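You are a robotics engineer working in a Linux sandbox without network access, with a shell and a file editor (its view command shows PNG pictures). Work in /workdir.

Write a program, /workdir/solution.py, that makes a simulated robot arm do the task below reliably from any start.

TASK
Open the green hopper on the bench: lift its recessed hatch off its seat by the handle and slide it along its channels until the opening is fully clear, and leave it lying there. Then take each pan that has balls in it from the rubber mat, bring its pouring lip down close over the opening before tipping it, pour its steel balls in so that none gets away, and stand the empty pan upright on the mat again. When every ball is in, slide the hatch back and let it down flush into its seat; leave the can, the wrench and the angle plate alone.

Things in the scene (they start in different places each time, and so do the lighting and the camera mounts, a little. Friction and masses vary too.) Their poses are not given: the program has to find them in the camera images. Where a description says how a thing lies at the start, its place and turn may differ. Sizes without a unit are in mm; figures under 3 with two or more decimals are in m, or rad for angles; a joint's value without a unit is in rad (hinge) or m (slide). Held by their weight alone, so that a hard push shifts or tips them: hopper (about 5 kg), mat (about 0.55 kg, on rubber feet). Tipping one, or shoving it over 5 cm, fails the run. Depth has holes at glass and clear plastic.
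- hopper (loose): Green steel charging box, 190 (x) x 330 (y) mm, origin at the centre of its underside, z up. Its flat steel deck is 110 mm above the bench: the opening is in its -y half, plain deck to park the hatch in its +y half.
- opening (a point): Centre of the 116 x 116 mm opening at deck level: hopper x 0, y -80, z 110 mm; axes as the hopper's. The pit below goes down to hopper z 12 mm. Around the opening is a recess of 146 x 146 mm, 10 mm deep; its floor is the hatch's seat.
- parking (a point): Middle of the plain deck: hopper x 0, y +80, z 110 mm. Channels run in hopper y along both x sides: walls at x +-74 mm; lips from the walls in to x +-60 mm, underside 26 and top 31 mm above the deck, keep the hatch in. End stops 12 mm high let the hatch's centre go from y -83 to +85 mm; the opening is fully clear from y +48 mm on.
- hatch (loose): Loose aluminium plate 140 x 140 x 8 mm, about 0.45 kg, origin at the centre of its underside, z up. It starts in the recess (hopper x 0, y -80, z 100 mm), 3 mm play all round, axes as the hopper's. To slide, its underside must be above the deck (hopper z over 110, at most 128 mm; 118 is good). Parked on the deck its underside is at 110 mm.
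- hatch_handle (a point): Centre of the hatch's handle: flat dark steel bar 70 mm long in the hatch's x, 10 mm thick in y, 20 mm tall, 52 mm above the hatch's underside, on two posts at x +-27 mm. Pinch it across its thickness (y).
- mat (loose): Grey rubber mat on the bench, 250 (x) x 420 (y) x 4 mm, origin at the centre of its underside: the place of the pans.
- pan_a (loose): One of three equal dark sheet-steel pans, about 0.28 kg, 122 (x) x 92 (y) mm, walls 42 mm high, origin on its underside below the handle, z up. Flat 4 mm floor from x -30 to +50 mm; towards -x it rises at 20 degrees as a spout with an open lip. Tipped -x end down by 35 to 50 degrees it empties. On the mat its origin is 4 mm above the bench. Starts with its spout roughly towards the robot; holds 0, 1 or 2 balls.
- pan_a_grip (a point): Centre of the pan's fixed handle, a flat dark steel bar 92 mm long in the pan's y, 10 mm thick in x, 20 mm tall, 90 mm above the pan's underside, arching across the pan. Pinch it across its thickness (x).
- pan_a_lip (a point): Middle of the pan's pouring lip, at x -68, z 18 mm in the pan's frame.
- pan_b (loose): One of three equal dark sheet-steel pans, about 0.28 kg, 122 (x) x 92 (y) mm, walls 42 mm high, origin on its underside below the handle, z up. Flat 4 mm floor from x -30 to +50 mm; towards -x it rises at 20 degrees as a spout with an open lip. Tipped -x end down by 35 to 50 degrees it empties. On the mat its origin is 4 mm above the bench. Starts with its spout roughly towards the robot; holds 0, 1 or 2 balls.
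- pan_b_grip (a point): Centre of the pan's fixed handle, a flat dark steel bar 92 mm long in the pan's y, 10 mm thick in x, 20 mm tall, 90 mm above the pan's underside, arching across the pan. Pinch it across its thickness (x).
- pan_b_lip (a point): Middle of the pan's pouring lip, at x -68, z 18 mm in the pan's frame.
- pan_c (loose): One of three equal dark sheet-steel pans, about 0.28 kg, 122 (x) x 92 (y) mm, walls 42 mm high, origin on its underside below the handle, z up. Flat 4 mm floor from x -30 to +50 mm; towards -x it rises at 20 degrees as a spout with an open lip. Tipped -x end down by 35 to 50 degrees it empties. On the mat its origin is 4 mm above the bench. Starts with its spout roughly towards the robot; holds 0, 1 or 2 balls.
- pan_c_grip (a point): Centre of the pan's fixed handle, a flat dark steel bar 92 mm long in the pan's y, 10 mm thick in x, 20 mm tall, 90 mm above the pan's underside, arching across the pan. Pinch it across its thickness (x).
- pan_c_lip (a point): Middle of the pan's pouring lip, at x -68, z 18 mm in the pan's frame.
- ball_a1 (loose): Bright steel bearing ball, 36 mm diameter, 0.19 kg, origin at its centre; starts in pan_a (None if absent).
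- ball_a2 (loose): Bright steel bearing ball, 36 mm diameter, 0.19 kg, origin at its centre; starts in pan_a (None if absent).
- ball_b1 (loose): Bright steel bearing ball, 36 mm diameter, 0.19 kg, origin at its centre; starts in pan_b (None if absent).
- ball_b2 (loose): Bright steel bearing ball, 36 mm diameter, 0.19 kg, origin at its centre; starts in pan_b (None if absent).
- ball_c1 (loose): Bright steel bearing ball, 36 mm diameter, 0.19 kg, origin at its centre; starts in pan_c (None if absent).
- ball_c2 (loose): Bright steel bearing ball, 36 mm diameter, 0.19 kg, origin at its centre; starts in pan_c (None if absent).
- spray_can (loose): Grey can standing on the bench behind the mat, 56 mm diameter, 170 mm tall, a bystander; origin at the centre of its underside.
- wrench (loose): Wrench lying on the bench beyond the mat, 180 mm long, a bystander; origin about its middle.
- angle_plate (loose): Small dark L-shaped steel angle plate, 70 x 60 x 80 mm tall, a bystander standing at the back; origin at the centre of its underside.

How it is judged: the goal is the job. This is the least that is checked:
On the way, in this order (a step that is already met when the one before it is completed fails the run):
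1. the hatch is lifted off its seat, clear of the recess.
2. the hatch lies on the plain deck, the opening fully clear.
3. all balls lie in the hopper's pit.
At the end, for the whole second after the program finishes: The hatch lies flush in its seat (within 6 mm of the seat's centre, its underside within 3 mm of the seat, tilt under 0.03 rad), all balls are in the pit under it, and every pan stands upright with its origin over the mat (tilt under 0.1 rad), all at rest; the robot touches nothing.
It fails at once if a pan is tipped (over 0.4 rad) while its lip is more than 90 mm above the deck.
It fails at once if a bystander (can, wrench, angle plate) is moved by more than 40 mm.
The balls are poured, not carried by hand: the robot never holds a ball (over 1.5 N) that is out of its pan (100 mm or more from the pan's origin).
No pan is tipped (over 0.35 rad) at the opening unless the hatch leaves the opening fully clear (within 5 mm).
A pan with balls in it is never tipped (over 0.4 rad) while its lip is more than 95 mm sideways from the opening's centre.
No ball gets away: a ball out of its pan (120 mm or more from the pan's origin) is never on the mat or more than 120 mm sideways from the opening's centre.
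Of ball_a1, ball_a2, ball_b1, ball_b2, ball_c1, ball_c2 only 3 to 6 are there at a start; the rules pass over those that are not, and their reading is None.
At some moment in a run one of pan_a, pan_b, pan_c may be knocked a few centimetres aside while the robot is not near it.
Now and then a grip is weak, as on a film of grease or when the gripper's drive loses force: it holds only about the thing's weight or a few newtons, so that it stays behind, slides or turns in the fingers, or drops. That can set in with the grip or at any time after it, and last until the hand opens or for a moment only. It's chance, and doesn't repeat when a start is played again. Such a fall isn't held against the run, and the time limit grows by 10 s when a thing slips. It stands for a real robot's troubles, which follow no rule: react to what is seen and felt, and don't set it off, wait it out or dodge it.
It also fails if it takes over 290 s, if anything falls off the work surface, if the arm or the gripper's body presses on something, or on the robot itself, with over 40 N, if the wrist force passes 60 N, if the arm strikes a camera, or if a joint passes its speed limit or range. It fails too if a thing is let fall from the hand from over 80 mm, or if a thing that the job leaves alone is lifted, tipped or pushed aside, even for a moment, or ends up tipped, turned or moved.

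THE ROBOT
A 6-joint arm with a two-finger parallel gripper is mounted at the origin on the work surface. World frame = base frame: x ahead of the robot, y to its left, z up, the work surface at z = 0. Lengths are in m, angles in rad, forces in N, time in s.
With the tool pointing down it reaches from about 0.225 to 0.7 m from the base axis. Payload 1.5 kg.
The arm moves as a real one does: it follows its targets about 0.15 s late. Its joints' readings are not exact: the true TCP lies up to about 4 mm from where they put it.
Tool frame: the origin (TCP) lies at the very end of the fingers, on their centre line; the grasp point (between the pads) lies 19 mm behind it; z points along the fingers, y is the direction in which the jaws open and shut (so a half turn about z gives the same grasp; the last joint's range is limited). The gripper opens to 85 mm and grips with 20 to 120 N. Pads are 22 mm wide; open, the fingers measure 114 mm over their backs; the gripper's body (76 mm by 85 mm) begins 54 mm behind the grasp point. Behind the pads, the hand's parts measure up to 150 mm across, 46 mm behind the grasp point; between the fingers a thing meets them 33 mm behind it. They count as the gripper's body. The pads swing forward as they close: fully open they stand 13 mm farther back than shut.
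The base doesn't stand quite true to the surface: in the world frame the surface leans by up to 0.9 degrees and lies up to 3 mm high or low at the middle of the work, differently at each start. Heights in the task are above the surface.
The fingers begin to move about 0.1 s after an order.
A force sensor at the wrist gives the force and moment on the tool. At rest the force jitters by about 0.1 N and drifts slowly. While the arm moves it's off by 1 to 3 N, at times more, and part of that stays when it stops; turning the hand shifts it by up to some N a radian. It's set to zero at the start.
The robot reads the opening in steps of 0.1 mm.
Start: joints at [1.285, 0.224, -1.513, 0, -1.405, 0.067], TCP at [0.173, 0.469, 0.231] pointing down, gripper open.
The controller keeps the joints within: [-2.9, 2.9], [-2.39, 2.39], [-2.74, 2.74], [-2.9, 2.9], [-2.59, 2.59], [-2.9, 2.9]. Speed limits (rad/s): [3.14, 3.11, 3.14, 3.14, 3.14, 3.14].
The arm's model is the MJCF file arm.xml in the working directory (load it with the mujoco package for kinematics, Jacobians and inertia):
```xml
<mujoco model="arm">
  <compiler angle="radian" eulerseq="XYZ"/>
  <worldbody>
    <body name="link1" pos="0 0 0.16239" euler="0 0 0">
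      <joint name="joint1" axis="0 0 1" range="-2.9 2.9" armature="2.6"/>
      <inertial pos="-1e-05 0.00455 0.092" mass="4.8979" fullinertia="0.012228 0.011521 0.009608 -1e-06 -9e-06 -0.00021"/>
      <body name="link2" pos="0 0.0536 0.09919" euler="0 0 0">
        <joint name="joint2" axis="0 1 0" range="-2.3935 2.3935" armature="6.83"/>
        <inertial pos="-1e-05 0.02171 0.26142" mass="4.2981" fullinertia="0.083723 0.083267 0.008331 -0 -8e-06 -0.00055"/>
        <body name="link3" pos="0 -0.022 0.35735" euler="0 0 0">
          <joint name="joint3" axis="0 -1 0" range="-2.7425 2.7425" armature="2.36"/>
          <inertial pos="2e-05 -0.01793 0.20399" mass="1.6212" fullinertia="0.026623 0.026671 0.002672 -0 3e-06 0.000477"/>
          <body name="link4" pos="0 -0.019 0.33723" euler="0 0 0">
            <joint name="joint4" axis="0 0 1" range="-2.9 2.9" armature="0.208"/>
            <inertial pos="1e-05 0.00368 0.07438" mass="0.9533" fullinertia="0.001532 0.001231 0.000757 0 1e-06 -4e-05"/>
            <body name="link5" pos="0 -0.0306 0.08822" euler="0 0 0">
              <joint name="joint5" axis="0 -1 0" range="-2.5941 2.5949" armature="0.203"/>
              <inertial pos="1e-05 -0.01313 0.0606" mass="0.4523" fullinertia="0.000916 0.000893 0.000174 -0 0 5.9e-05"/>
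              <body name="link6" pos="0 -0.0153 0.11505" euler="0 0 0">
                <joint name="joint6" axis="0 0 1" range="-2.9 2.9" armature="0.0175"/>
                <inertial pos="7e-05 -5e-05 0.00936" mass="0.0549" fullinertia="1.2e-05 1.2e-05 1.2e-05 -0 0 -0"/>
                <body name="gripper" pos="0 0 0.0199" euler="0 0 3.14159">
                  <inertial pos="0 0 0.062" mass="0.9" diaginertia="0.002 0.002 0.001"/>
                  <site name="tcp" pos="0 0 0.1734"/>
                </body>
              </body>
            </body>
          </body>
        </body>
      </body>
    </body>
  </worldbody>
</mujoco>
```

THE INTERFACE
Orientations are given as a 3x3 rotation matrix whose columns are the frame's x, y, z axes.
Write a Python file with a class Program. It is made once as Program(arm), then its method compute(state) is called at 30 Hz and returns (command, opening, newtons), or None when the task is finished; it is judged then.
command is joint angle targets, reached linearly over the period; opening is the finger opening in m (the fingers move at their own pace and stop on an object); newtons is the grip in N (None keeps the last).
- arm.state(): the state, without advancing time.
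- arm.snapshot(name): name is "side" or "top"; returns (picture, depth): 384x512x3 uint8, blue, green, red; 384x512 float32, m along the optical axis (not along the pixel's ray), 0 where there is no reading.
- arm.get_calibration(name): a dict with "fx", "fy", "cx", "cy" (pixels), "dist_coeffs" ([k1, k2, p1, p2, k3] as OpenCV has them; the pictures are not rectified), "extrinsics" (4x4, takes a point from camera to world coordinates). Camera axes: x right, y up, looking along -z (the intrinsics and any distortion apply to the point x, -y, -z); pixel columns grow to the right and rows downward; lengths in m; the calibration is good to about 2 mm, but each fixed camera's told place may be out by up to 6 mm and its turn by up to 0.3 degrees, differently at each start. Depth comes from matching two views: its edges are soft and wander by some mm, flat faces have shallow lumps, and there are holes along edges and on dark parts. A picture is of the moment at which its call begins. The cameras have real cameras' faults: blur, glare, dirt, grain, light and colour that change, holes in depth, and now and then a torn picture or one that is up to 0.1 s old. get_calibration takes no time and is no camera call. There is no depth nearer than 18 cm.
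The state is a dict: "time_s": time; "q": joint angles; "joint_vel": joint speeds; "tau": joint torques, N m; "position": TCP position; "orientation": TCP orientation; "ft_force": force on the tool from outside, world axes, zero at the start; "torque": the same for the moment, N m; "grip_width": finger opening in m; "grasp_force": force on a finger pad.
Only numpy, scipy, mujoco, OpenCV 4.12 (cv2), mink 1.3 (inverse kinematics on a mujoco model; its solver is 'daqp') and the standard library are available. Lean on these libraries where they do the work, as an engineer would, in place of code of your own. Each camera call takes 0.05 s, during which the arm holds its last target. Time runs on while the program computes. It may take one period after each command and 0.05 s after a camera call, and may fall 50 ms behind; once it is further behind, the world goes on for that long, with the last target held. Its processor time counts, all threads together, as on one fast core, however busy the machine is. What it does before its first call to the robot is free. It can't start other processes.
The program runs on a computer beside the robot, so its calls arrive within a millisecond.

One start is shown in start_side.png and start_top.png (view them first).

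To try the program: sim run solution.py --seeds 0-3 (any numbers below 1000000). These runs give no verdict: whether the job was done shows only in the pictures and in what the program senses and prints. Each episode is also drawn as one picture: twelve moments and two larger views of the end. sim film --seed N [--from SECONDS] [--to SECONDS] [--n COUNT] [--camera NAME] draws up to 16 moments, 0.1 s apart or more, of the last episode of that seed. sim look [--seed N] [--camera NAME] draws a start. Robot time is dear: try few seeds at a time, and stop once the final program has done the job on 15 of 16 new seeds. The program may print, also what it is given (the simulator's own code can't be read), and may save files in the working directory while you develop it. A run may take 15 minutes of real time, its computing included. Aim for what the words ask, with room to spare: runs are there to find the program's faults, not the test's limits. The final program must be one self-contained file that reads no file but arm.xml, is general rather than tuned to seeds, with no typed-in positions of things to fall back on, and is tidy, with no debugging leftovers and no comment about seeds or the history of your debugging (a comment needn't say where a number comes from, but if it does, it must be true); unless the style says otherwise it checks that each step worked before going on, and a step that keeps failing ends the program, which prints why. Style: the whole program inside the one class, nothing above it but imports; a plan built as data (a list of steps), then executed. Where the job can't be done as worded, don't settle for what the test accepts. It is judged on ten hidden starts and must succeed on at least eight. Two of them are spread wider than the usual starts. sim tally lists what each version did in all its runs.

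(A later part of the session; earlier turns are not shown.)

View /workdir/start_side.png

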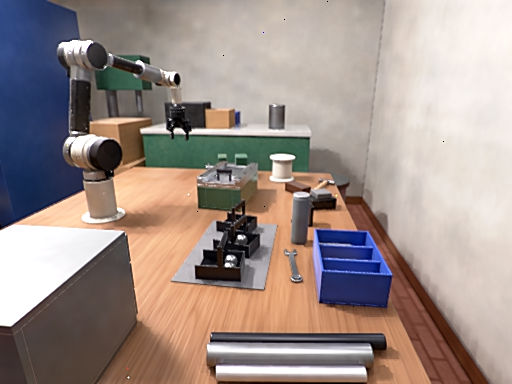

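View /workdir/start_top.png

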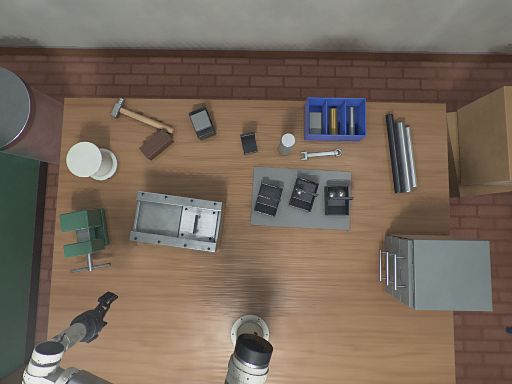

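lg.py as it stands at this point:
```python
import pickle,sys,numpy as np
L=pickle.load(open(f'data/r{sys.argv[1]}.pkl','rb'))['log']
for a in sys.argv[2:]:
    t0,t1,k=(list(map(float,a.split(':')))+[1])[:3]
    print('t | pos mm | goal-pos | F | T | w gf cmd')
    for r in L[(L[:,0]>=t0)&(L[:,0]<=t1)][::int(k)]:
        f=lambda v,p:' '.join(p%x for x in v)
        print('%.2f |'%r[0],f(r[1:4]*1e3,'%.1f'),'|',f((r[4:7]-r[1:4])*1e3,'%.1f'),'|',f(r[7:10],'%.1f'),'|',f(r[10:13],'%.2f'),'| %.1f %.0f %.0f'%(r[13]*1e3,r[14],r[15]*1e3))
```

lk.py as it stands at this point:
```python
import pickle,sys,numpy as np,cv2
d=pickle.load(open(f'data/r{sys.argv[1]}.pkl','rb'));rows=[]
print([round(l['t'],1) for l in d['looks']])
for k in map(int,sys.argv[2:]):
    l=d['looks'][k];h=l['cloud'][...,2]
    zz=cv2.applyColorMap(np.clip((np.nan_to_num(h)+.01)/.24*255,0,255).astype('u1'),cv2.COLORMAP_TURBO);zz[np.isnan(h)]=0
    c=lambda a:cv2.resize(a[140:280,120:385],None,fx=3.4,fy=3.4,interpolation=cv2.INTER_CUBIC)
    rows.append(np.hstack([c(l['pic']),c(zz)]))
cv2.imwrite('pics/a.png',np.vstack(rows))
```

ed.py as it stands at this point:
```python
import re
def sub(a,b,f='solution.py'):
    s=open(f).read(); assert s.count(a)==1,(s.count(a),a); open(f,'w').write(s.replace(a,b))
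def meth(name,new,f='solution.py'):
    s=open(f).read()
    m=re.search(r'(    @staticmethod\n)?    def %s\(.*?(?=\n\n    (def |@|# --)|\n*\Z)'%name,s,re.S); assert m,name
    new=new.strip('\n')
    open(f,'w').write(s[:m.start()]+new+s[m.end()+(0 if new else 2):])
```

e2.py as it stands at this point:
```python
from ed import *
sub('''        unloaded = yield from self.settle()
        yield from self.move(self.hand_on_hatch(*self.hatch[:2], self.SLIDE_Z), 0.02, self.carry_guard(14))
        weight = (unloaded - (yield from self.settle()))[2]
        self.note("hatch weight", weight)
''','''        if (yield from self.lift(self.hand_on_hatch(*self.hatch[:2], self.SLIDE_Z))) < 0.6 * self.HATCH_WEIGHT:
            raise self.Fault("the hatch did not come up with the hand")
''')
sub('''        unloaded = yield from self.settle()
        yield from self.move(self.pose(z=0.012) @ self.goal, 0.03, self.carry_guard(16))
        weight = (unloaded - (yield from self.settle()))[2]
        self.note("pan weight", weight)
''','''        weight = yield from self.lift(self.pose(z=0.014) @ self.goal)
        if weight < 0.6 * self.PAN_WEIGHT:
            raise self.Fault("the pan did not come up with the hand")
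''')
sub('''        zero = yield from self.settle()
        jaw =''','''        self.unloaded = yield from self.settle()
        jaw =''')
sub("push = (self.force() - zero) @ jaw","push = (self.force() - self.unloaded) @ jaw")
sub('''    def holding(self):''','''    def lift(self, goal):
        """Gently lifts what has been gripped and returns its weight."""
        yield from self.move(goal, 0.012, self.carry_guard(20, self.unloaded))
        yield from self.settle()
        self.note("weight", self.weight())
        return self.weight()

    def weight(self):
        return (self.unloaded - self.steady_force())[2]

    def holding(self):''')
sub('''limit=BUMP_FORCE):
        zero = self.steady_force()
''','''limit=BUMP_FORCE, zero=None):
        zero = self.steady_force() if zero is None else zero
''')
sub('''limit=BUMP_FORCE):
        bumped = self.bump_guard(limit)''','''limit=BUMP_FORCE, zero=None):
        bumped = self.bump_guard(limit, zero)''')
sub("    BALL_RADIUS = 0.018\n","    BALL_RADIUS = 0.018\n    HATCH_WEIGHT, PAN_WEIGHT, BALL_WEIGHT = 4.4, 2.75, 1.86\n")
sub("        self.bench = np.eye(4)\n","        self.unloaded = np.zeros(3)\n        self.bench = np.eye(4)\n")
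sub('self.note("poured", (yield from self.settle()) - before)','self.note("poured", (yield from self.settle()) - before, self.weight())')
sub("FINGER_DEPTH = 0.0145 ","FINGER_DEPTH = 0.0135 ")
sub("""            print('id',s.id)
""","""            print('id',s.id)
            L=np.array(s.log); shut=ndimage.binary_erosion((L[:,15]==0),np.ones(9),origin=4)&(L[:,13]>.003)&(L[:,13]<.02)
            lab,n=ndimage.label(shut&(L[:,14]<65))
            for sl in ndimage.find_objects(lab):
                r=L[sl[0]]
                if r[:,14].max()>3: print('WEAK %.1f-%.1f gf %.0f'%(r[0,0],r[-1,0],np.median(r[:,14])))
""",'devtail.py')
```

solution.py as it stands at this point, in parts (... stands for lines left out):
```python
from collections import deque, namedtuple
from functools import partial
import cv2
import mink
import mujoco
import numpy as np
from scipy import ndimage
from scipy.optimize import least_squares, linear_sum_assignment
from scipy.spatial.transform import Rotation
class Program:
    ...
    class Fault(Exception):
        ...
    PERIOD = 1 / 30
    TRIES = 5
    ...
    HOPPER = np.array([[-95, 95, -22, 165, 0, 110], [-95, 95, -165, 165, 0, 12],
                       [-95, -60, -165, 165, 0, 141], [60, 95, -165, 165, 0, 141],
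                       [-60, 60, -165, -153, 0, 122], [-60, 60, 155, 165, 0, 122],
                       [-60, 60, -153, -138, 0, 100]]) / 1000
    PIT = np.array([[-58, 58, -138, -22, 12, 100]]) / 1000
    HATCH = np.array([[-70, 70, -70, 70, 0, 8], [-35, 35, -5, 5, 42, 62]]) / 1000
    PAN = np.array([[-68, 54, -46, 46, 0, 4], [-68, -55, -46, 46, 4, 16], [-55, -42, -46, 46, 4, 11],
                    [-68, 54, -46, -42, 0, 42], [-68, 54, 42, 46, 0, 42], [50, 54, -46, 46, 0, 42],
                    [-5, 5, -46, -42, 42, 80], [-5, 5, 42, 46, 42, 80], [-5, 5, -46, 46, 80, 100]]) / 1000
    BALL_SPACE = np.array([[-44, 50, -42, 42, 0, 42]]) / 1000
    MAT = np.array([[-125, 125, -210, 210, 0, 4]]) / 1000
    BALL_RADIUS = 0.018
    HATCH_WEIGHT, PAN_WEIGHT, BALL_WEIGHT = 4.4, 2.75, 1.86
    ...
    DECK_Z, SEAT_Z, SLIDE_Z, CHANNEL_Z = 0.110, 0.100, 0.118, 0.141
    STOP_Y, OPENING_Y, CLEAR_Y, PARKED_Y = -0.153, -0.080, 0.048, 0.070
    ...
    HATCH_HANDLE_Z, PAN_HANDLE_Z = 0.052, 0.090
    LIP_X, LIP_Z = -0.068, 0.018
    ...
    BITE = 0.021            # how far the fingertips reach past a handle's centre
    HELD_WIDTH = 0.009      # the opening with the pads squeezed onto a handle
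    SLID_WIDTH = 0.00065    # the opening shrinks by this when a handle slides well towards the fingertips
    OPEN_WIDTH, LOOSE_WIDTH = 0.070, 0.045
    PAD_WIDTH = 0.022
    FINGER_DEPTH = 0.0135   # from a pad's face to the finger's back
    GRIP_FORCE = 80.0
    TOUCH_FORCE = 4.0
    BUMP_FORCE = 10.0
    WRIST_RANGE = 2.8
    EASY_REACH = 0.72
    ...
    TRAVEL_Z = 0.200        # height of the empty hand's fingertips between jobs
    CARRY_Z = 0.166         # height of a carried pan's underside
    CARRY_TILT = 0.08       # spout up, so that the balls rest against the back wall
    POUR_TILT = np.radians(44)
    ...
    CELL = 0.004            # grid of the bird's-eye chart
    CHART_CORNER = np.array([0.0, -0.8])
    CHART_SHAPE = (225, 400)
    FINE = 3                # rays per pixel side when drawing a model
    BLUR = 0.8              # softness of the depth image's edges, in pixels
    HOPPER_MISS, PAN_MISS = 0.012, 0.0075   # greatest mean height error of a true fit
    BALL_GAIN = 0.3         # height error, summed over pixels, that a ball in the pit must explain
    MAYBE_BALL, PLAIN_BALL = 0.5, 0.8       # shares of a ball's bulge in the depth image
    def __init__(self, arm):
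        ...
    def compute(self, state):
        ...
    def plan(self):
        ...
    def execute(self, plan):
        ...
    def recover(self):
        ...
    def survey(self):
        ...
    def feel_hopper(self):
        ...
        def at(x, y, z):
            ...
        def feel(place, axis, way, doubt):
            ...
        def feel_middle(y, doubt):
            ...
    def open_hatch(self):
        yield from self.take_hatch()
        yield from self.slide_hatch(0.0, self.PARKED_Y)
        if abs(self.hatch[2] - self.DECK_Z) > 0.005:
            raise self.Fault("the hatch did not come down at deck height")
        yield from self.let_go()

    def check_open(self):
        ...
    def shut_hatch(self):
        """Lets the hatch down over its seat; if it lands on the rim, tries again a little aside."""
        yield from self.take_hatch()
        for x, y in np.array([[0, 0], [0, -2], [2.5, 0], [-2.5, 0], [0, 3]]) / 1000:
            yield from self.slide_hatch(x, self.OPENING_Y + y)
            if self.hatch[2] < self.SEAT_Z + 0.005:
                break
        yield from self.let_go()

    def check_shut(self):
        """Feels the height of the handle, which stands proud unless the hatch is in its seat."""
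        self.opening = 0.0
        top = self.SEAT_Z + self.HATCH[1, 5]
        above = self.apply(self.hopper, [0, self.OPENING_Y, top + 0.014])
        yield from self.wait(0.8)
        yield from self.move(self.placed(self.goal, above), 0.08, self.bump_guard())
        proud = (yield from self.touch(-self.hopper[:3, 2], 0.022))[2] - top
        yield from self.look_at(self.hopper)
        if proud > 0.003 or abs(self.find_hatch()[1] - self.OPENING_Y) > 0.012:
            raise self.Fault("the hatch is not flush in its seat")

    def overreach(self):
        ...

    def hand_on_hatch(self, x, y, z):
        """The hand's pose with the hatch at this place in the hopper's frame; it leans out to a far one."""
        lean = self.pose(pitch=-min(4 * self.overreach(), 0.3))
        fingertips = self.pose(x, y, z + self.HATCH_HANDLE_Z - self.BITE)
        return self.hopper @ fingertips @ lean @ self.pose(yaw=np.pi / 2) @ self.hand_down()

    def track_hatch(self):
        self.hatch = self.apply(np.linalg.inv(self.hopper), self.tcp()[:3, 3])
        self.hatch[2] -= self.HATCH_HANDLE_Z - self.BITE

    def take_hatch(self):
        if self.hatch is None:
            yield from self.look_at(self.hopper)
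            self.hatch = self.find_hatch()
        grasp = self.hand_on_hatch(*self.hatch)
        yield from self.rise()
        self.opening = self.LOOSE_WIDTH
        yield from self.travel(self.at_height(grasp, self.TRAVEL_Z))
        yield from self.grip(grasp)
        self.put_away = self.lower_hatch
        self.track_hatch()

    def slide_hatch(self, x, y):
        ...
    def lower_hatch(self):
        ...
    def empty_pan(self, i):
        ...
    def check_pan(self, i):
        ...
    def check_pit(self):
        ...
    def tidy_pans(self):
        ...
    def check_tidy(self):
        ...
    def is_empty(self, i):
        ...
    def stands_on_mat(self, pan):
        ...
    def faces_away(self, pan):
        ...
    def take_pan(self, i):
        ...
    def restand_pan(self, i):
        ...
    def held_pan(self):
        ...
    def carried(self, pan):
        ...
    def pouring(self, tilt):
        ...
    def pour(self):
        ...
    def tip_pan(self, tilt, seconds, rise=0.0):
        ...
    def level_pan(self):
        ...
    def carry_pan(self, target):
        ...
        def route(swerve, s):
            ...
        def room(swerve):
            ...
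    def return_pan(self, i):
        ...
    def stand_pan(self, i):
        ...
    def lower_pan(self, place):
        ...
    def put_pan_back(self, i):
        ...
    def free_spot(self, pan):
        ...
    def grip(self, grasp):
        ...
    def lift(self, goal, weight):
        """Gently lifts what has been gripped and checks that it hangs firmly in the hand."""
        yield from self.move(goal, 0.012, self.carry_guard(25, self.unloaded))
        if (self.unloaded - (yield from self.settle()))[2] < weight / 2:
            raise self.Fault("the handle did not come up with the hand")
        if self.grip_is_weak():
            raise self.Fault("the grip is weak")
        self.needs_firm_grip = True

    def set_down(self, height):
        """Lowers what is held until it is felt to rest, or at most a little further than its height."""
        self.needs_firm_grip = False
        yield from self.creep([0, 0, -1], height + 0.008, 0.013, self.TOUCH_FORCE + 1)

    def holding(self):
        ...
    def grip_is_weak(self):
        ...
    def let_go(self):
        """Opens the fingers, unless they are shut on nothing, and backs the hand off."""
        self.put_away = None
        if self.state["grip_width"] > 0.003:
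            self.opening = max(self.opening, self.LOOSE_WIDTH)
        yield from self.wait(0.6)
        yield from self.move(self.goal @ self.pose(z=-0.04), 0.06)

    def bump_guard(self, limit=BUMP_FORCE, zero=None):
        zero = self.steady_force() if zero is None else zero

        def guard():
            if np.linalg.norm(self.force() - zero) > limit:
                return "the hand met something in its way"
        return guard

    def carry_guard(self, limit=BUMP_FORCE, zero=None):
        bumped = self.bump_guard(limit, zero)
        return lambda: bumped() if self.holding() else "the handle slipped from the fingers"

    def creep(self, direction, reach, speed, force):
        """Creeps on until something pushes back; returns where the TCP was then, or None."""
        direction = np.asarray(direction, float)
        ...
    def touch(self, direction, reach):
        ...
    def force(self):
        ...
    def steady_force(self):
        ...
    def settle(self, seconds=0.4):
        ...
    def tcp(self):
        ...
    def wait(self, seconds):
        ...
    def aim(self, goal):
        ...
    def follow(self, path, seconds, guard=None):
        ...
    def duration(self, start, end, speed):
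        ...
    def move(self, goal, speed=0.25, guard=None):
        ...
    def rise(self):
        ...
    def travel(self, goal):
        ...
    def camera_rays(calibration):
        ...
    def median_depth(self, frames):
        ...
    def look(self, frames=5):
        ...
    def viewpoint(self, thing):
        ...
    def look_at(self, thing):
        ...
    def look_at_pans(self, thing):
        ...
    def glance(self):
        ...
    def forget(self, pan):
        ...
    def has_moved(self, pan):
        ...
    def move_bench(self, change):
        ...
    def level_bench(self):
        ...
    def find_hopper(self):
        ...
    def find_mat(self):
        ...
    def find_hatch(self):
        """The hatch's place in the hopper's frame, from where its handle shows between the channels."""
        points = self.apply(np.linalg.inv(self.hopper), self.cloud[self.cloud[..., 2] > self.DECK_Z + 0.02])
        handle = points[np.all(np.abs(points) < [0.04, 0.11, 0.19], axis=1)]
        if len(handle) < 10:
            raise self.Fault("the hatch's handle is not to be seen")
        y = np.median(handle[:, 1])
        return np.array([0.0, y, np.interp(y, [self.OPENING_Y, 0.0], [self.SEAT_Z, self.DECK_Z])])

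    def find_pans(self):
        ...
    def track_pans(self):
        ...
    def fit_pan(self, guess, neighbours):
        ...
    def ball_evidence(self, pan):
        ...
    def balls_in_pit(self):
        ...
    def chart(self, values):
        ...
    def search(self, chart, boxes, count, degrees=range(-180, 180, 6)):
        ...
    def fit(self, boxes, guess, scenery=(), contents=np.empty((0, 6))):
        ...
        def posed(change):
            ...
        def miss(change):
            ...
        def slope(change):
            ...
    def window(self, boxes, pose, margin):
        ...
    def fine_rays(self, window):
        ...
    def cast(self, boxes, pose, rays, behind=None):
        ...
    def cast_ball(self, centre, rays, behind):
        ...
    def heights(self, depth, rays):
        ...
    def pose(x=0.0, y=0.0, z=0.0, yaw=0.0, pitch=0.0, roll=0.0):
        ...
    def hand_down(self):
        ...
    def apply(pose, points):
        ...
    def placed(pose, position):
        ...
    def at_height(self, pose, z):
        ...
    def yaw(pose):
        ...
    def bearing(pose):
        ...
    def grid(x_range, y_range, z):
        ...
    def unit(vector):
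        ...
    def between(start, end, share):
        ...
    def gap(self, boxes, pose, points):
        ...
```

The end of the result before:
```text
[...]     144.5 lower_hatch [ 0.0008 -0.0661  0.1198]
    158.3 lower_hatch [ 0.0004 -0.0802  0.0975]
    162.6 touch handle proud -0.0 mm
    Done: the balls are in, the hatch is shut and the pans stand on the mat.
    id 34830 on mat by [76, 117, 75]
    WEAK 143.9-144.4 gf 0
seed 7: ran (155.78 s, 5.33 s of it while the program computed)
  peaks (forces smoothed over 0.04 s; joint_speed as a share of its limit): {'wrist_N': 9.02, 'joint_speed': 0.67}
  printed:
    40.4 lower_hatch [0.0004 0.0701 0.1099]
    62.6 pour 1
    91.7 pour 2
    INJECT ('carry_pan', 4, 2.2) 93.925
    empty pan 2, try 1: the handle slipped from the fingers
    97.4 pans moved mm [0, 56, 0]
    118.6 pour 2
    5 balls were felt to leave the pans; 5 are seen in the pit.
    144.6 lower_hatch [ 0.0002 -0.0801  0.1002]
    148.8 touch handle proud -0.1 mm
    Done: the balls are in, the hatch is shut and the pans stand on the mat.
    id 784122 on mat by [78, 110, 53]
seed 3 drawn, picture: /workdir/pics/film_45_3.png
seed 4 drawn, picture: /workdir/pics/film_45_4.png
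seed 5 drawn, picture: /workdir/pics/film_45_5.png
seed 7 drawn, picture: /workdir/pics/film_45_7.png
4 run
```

```bash
cd /workdir; python lg.py 556033 36.7:38.6:3 46.6:50.4:3 57.8:60.6:3; python lk.py 556033 1 2 3; sim film --seed 3 --from 46.5 --to 60 --n 4
```

View /workdir/pics/a.png

```text
t | pos mm | goal-pos | F | T | w gf cmd
36.70 | 468.6 239.4 149.6 | -0.3 10.6 -0.6 | -0.3 0.1 -6.0 | -0.04 0.02 -0.00 | 8.4 86 0
36.80 | 468.4 245.7 149.3 | -0.3 11.9 -0.3 | 0.0 -0.2 -5.7 | -0.03 0.03 -0.00 | 8.4 86 0
36.90 | 468.1 252.7 149.2 | -0.3 13.0 -0.2 | -0.2 -0.6 -5.5 | -0.00 0.01 -0.01 | 8.4 86 0
37.00 | 468.0 260.5 149.2 | -0.3 13.6 -0.2 | -0.1 -0.7 -0.4 | -0.01 -0.00 0.01 | 11.0 0 0
37.10 | 468.2 268.9 149.7 | -0.7 10.8 -0.7 | 0.6 -4.1 3.5 | -0.58 0.06 -0.01 | 11.5 4 0
37.20 | 468.3 276.1 150.3 | -0.1 -2.1 -0.2 | 0.2 -3.0 7.1 | -0.56 0.01 0.00 | 11.5 4 0
37.30 | 468.5 277.9 150.6 | -0.3 -3.9 -0.5 | -0.6 -1.4 3.6 | -0.15 0.12 0.00 | 11.5 5 0
37.40 | 468.5 277.9 150.6 | -0.3 -3.9 -0.5 | -0.5 -1.6 3.6 | -0.16 0.09 -0.01 | 11.5 5 0
37.50 | 468.9 278.0 151.4 | -0.7 -4.0 -1.3 | 1.8 -1.0 18.5 | 0.45 -0.22 0.02 | 8.3 78 0
37.60 | 468.8 277.9 151.5 | -0.6 -3.9 -1.4 | -0.8 0.7 9.6 | 0.48 0.27 0.03 | 8.2 78 0
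37.70 | 468.8 277.9 151.5 | -0.6 -3.9 -2.7 | -0.6 0.6 9.5 | 0.48 0.26 0.01 | 8.2 78 0
37.80 | 468.8 277.9 151.5 | -0.6 -3.9 -4.0 | -1.0 0.8 9.7 | 0.49 0.27 0.03 | 8.2 78 0
37.90 | 468.8 277.8 151.4 | -0.6 -3.8 -5.2 | 1.5 0.7 14.4 | 0.56 -0.19 -0.01 | 8.2 79 0
38.00 | 468.8 277.8 151.4 | -0.6 -3.8 0.0 | -1.7 -1.8 22.4 | 0.15 0.35 0.00 | 8.2 80 45
38.10 | 468.8 277.8 151.4 | -0.6 -3.8 -0.0 | -0.6 -1.0 16.8 | 0.24 0.14 0.00 | 8.2 80 45
38.20 | 468.6 277.6 151.1 | -0.4 -3.6 0.3 | 0.2 -0.5 0.3 | -0.00 0.01 -0.01 | 21.5 0 45
38.30 | 468.7 276.7 150.7 | -0.4 -2.7 0.7 | 0.4 -0.5 0.3 | -0.01 0.00 0.01 | 36.5 0 45
38.40 | 468.2 275.4 150.2 | 0.1 -1.4 1.2 | -0.0 -0.3 -0.5 | -0.01 0.01 -0.01 | 45.0 0 45
38.50 | 468.2 274.7 150.7 | 0.0 -0.7 0.7 | 0.1 -0.5 -0.2 | -0.01 0.02 0.00 | 45.0 0 45
38.60 | 468.3 274.4 151.1 | -0.1 -0.4 0.3 | 0.1 -0.4 -0.2 | -0.01 0.02 0.01 | 45.0 0 45
t | pos mm | goal-pos | F | T | w gf cmd
46.62 | 467.8 274.7 137.7 | -0.1 -0.1 0.1 | -0.9 1.1 16.5 | 0.68 0.14 0.02 | 10.2 41 6
46.72 | 468.0 274.8 137.9 | -0.2 -0.2 -0.1 | -2.1 1.0 28.5 | 1.05 0.37 0.04 | 9.3 78 0
46.82 | 467.9 274.7 137.1 | -0.1 -0.1 0.7 | 1.2 -1.1 1.1 | 0.13 -0.09 0.01 | 9.0 79 0
46.92 | 467.8 274.8 137.1 | -0.1 -0.1 0.7 | 0.4 -0.5 1.3 | 0.10 0.02 -0.01 | 9.0 79 0
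47.02 | 467.8 274.7 137.1 | -0.1 -0.1 0.7 | 0.3 -0.5 1.3 | 0.12 0.01 -0.01 | 9.0 79 0
47.12 | 467.8 274.7 137.1 | -0.1 -0.1 0.7 | 0.3 -0.5 1.2 | 0.11 0.02 -0.01 | 9.0 79 0
47.22 | 467.8 274.8 137.1 | -0.1 -0.1 0.7 | 0.1 -0.5 1.2 | 0.10 0.01 0.03 | 9.0 79 0
47.32 | 467.8 274.8 137.1 | -0.1 -0.1 0.8 | 0.2 -0.3 1.2 | 0.12 0.01 0.04 | 9.0 79 0
47.42 | 467.8 274.7 137.1 | -0.1 -0.1 1.4 | 0.3 -0.7 1.5 | 0.10 -0.00 0.03 | 9.0 79 0
47.52 | 467.8 274.7 137.1 | -0.1 -0.1 2.8 | 0.4 -0.5 1.0 | 0.10 -0.01 0.01 | 9.0 76 0
47.62 | 467.7 274.7 137.1 | 0.0 -0.0 4.8 | 1.1 0.1 0.1 | 0.23 -0.15 -0.02 | 9.0 73 0
47.72 | 466.6 273.9 137.1 | 1.2 0.8 7.0 | 1.4 0.6 1.9 | 0.31 -0.18 -0.01 | 9.1 73 0
47.82 | 465.3 273.0 137.7 | 2.5 1.7 8.5 | 0.1 -0.5 -5.2 | -0.00 -0.01 -0.00 | 9.1 71 0
47.92 | 465.6 273.2 140.6 | 2.2 1.5 7.2 | 0.2 -0.2 -4.5 | -0.03 0.04 0.02 | 9.0 64 0
48.02 | 466.9 273.8 144.6 | 0.9 0.9 4.1 | 0.0 -0.7 -4.2 | 0.01 0.04 -0.01 | 9.0 55 0
48.12 | 467.6 274.1 147.1 | 0.2 0.7 1.9 | -0.3 -0.3 -4.3 | -0.02 0.03 0.01 | 8.7 66 0
48.22 | 467.7 274.2 148.1 | 0.1 0.6 0.9 | -0.2 -0.4 -4.4 | -0.03 0.05 -0.00 | 8.6 71 0
48.32 | 467.8 274.2 148.5 | 0.0 0.5 0.5 | -0.0 -0.3 -4.4 | -0.01 0.05 0.00 | 8.5 71 0
48.42 | 467.9 274.3 148.7 | -0.1 0.5 0.3 | -0.0 -0.5 -4.2 | -0.02 0.04 -0.01 | 8.5 71 0
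48.52 | 468.0 274.3 148.9 | -0.1 0.4 0.1 | -0.1 -0.2 -4.0 | 0.01 0.05 0.01 | 8.5 71 0
48.62 | 468.0 274.3 148.9 | -0.2 0.4 0.1 | -0.2 -0.1 -4.2 | -0.02 0.03 -0.01 | 8.5 71 0
48.72 | 468.0 274.3 148.9 | -0.2 0.7 0.1 | -0.2 0.1 -4.4 | -0.01 0.03 0.00 | 8.5 71 0
48.82 | 468.0 274.3 148.9 | -0.2 1.8 0.1 | -0.1 -0.1 -4.3 | -0.00 0.06 -0.01 | 8.5 71 0
48.92 | 468.2 274.9 149.4 | -0.5 3.7 -0.4 | -0.3 -0.2 -4.6 | -0.06 0.02 0.00 | 8.5 71 0
49.02 | 468.3 276.9 150.6 | -0.7 5.6 -1.6 | 0.3 -0.9 -4.7 | -0.07 0.01 -0.00 | 8.4 71 0
49.12 | 468.5 280.1 152.3 | -1.0 7.0 -3.3 | -0.1 -0.9 -4.4 | -0.09 0.02 -0.02 | 8.3 71 0
49.22 | 468.7 284.1 152.5 | -1.3 6.0 -3.5 | -0.2 -2.1 2.9 | -0.25 0.06 -0.00 | 8.3 72 0
49.32 | 469.2 288.1 152.4 | -0.1 -1.2 0.0 | -0.4 -2.4 8.4 | -0.36 0.02 -0.01 | 8.3 73 0
49.42 | 469.3 289.2 152.5 | -0.2 -2.3 0.0 | 0.2 -0.6 1.1 | -0.01 -0.02 -0.00 | 8.3 72 0
49.52 | 469.3 289.2 152.5 | -0.2 -2.3 0.0 | 0.2 -0.5 1.0 | 0.00 0.01 0.01 | 8.3 72 0
49.62 | 469.3 289.2 152.4 | -0.2 -2.2 0.0 | 0.2 -0.5 1.1 | 0.00 0.02 -0.02 | 8.3 72 0
49.72 | 469.3 289.2 152.5 | -0.2 -2.3 0.0 | 0.1 -0.5 1.2 | 0.01 -0.01 -0.04 | 8.3 72 0
49.82 | 469.3 289.1 152.4 | -0.2 -2.2 -1.3 | 1.4 0.3 1.5 | 0.15 -0.20 -0.02 | 8.3 72 0
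49.92 | 468.8 288.6 152.4 | 0.3 -1.6 -2.5 | 0.6 0.8 5.2 | 0.38 -0.12 0.01 | 8.3 72 0
50.02 | 468.7 288.0 152.3 | 0.4 -1.0 0.1 | 0.2 1.4 6.9 | 0.52 -0.02 0.01 | 8.3 73 45
50.12 | 468.6 287.6 152.1 | 0.5 -0.7 0.2 | -0.2 -0.5 -0.7 | -0.02 0.00 -0.00 | 11.9 0 45
50.22 | 468.4 287.0 151.7 | 0.6 -0.0 0.6 | 0.2 -0.3 -0.4 | 0.01 0.01 0.00 | 26.6 0 45
50.32 | 468.6 286.8 151.7 | 0.5 0.2 0.6 | 0.0 -0.3 -0.2 | -0.01 0.01 -0.01 | 41.5 0 45
t | pos mm | goal-pos | F | T | w gf cmd
57.80 | 467.5 279.8 138.5 | 0.1 -0.2 -0.1 | 0.2 -0.4 -0.0 | -0.01 0.02 0.01 | 27.6 0 24
57.90 | 467.5 279.8 138.5 | 0.1 -0.2 -0.1 | 0.1 -0.3 0.0 | -0.01 0.01 -0.01 | 25.1 0 22
58.00 | 467.5 279.8 138.5 | 0.1 -0.2 -0.1 | 0.3 -0.4 0.1 | 0.00 0.02 -0.01 | 22.6 0 19
58.10 | 467.5 279.8 138.5 | 0.1 -0.2 -0.1 | 0.1 -0.5 -0.1 | -0.01 0.01 -0.02 | 20.2 0 17
58.20 | 467.5 279.8 138.5 | 0.1 -0.2 -0.1 | 0.1 -0.4 -0.1 | 0.00 0.01 -0.01 | 17.7 0 14
58.30 | 467.4 279.8 138.2 | 0.2 -0.2 0.2 | 0.3 0.3 0.4 | 0.11 0.01 0.01 | 15.2 0 12
58.40 | 467.4 279.8 138.0 | 0.2 -0.1 0.4 | 0.2 0.2 -0.0 | 0.07 0.00 0.01 | 12.7 0 9
58.50 | 467.7 279.7 138.2 | -0.1 -0.0 0.2 | -0.1 0.4 10.6 | 0.32 0.06 0.00 | 10.7 24 7
58.60 | 467.9 279.8 138.5 | -0.3 -0.1 -0.1 | -1.9 2.0 25.6 | 0.93 0.29 0.03 | 9.3 75 0
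58.70 | 467.9 279.8 138.5 | -0.3 -0.1 -0.1 | -2.1 1.6 26.5 | 0.94 0.33 0.03 | 9.2 78 0
58.80 | 467.9 279.8 138.5 | -0.3 -0.0 -0.1 | -2.1 1.7 26.5 | 0.95 0.33 0.03 | 9.2 78 0
58.90 | 467.9 279.8 138.5 | -0.3 0.0 -0.1 | -2.3 1.6 26.6 | 0.96 0.33 0.02 | 9.2 78 0
59.00 | 467.9 279.8 138.5 | -0.3 0.1 -0.1 | -2.0 1.5 26.3 | 0.95 0.33 0.02 | 9.2 78 0
59.10 | 467.9 279.8 138.5 | -0.3 0.1 -0.1 | -2.1 1.7 26.4 | 0.94 0.32 0.02 | 9.2 78 0
59.20 | 467.9 279.8 138.5 | 0.0 0.0 0.0 | -2.2 1.6 26.3 | 0.95 0.33 0.07 | 9.2 78 0
59.30 | 467.9 279.8 138.5 | -0.0 0.0 0.0 | -2.1 1.4 26.4 | 0.93 0.34 0.09 | 9.2 78 0
59.40 | 467.9 279.8 138.5 | 0.0 0.0 0.0 | -2.1 1.5 26.3 | 0.95 0.33 0.08 | 9.2 78 0
59.50 | 467.9 279.8 138.5 | 0.0 -0.0 0.0 | -2.1 1.6 26.6 | 0.95 0.32 0.07 | 9.2 78 0
59.60 | 467.9 279.8 138.5 | 0.0 0.0 0.0 | -2.0 1.6 26.4 | 0.95 0.34 0.08 | 9.2 78 0
59.70 | 467.9 279.8 138.5 | 0.0 -0.0 -0.9 | -2.0 1.8 26.6 | 0.94 0.33 0.07 | 9.2 78 0
59.80 | 467.9 279.9 138.5 | -0.0 -0.0 -2.2 | -3.8 0.8 27.2 | 0.81 0.63 0.05 | 9.2 78 0
59.90 | 468.1 279.9 138.5 | -0.2 -0.1 -3.5 | -5.7 -1.2 30.0 | 0.47 0.94 0.06 | 9.2 78 0
60.00 | 468.6 280.0 138.6 | -0.7 -0.2 -4.8 | -6.0 -2.3 30.5 | 0.23 1.05 0.08 | 9.1 78 0
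60.10 | 469.2 280.1 138.6 | -1.3 -0.3 -6.1 | -6.1 -3.2 31.2 | -0.05 1.14 0.07 | 9.1 78 0
60.20 | 469.9 280.3 138.6 | -2.0 -0.5 0.0 | -7.7 -4.4 36.1 | -0.25 1.43 0.07 | 9.1 79 45
60.30 | 469.9 280.3 138.6 | -2.0 -0.5 0.0 | -8.1 -4.5 36.9 | -0.24 1.46 0.08 | 9.1 79 45
60.40 | 469.5 280.0 137.7 | -1.6 -0.2 1.0 | 0.2 -0.1 -0.0 | 0.01 -0.00 -0.01 | 22.4 0 45
60.50 | 469.4 280.0 137.6 | -1.6 -0.2 1.0 | -0.0 -0.5 -0.1 | 0.00 0.02 -0.02 | 37.4 0 45
60.60 | 468.8 279.6 137.6 | -0.9 0.3 1.0 | 0.3 0.0 -0.6 | -0.02 0.02 0.01 | 45.0 0 45
[0.3, 41.6, 53.6, 63.9, 74.3]
picture: /workdir/pics/part_3_3.png
```

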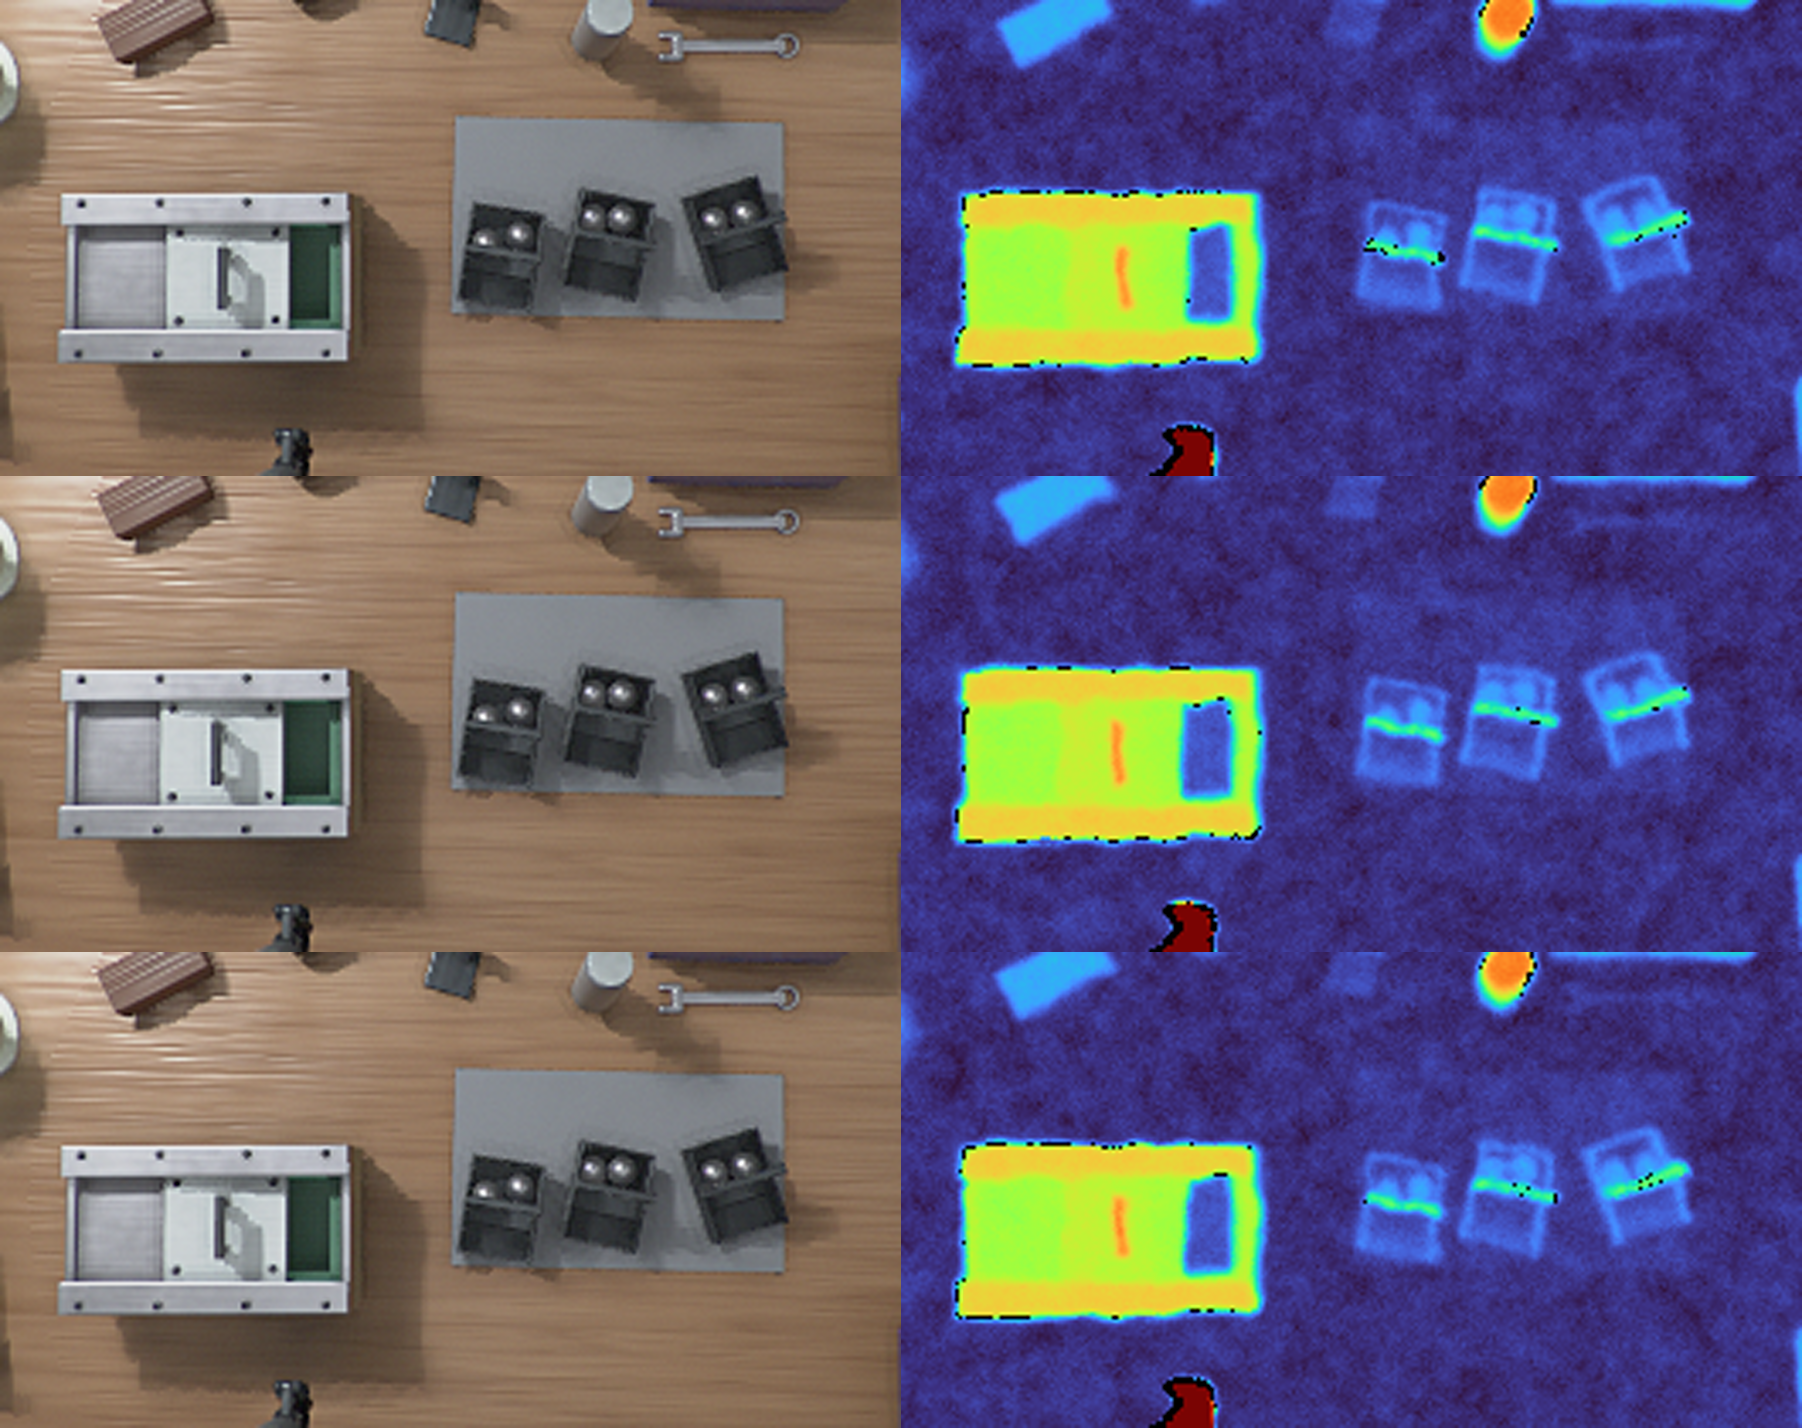

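```bash
cd /workdir; cat > e7.py <<'E'
from ed import *
sub('''        grasp = self.hand_on_hatch(*self.hatch)
''','''        slant = self.pose(z=-self.BITE, roll=self.hatch_slant(self.hatch[1])) @ self.pose(z=self.BITE)
        grasp = self.hand_on_hatch(*self.hatch) @ slant
''')
sub('''    def track_hatch(''','''    def hatch_slant(self, y):
        """How the hatch slants when left part way, one edge in the recess, with its handle at this y."""
        return float(np.interp(y, [-0.074, -0.040, -0.014], [0.075, 0.10, 0.14], left=0, right=0))

    def track_hatch(''')
sub('''        return np.array([0.0, y, np.interp(y, [self.OPENING_Y, 0.0], [self.SEAT_Z, self.DECK_Z])])''','''        slant = self.hatch_slant(y)
        in_recess = slant > 0 or y < self.OPENING_Y / 2
        return np.array([0.0, y, self.SEAT_Z + slant * self.HATCH[0, 3] if in_recess else self.DECK_Z])''')
sub('''        yield from self.move(goal, 0.012, self.carry_guard(25, self.unloaded))
''','''        def guard():
            if (self.unloaded - self.force())[2] > 2 * self.BUMP_FORCE:
                return "something holds the handle down"

        yield from self.move(goal, 0.012, guard)
''')
sub('''limit=BUMP_FORCE, zero=None):
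        zero = self.steady_force() if zero is None else zero
''','''limit=BUMP_FORCE):
        zero = self.steady_force()
''')
sub('''limit=BUMP_FORCE, zero=None):
        bumped = self.bump_guard(limit, zero)''','''limit=BUMP_FORCE):
        bumped = self.bump_guard(limit)''')
sub('''        yield from self.creep([0, 0, -1], height''','''        if (self.force() - self.unloaded)[2] < self.TOUCH_FORCE:
            yield from self.creep([0, 0, -1], height''')
sub('''        proud = (yield from self.touch(-self.hopper[:3, 2], 0.022))[2] - top
''','''        low_corner = abs(self.goal[2, 0]) * self.PAD_WIDTH / 2
        proud = (yield from self.touch(-self.hopper[:3, 2], 0.022))[2] - low_corner - top
''')
E
python e7.py; (cat solution.py devtail.py inject.py; cat <<'E'
CASES={'556033':('slide_hatch',1,3.0),'53765':('slide_hatch',2,2.9),'819938':('carry_pan',1,2.3,'felt')}
Inj=Program
class Program(Inj):
    def __init__(s,arm):
        super().__init__(arm)
        if s.id=='556033': s.WRIST_RANGE=2.35
E
) > inj.py; sim run inj.py --seeds 2,3,6
```

```text
seed 2: ran (179.74 s, 3.76 s of it while the program computed)
  peaks (forces smoothed over 0.04 s; joint_speed as a share of its limit): {'wrist_N': 11.75, 'joint_speed': 0.65}
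  printed:
    41.1 lower_hatch [0.0003 0.0701 0.1098]
    INJECT ('carry_pan', 1, 2.3, 'felt') 56.449999999999996
    empty pan 1, try 1: the grip has gone weak
    66.5 pans moved mm [4, 0, 7]
    83.5 pour 2
    112.3 pour 2
    141.8 pour 2
    6 balls were felt to leave the pans; 6 are seen in the pit.
    168.3 lower_hatch [ 0.0002 -0.0799  0.1004]
    172.6 touch handle proud 0.1 mm
    Done: the balls are in, the hatch is shut and the pans stand on the mat.
    id 819938 on mat by [76, 85, 75]
    WEAK 56.5-56.9 gf 15
seed 3: ran (189.57 s, 4.92 s of it while the program computed)
  peaks (forces smoothed over 0.04 s; joint_speed as a share of its limit): {'wrist_N': 13.14, 'joint_speed': 0.7}
  printed:
    INJECT ('slide_hatch', 1, 3.0) 36.65
    open the hatch, try 1: the hand met something in its way
    37.4 lower_hatch [ 0.0004 -0.0356  0.1198]
    51.3 lower_hatch [0.0005 0.0703 0.1107]
    56.6 pans moved mm [0, 13, 1]
    74.8 pour 2
    81.1 lower_pan 0.0051
    102.5 pour 2
    108.8 lower_pan 0.005
    153.1 pour 2
    6 balls were felt to leave the pans; 6 are seen in the pit.
    178.4 lower_hatch [ 0.     -0.0799  0.1003]
    182.7 touch handle proud -0.5 mm
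    Done: the balls are in, the hatch is shut and the pans stand on the mat.
    id 556033 on mat by [64, 105, 75]
    WEAK 36.8-37.2 gf 5
seed 6: ran (152.95 s, 4.98 s of it while the program computed)
  peaks (forces smoothed over 0.04 s; joint_speed as a share of its limit): {'wrist_N': 16.7, 'joint_speed': 0.67}
  printed:
    39.9 lower_hatch [0.0001 0.0701 0.1109]
    45.4 pans moved mm [1, 1, 28]
    66.1 pour 2
    72.9 lower_pan 0.0034
    95.1 pour 1
    3 balls were felt to leave the pans; 3 are seen in the pit.
    INJECT ('slide_hatch', 2, 2.9) 117.525
    shut the hatch, try 1: the grip has gone weak
    118.7 lower_hatch [ 0.0006 -0.0603  0.1189]
    131.6 lower_hatch [ 0.0001 -0.0801  0.1054]
    134.2 lower_hatch [ 0.0003 -0.0818  0.1148]
    136.0 lower_hatch [ 0.0027 -0.0797  0.1146]
    138.4 lower_hatch [-0.0024 -0.0799  0.1054]
    141.7 lower_hatch [ 0.0001 -0.0769  0.1054]
    146.0 touch handle proud -0.7 mm
    Done: the balls are in, the hatch is shut and the pans stand on the mat.
    id 53765 on mat by [79, 88, 87]
    WEAK 117.7-118.2 gf 1
    WEAK 129.0-129.0 gf 55
seed 2 drawn, picture: /workdir/pics/film_48_2.png
seed 3 drawn, picture: /workdir/pics/film_48_3.png
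seed 6 drawn, picture: /workdir/pics/film_48_6.png
3 run
```

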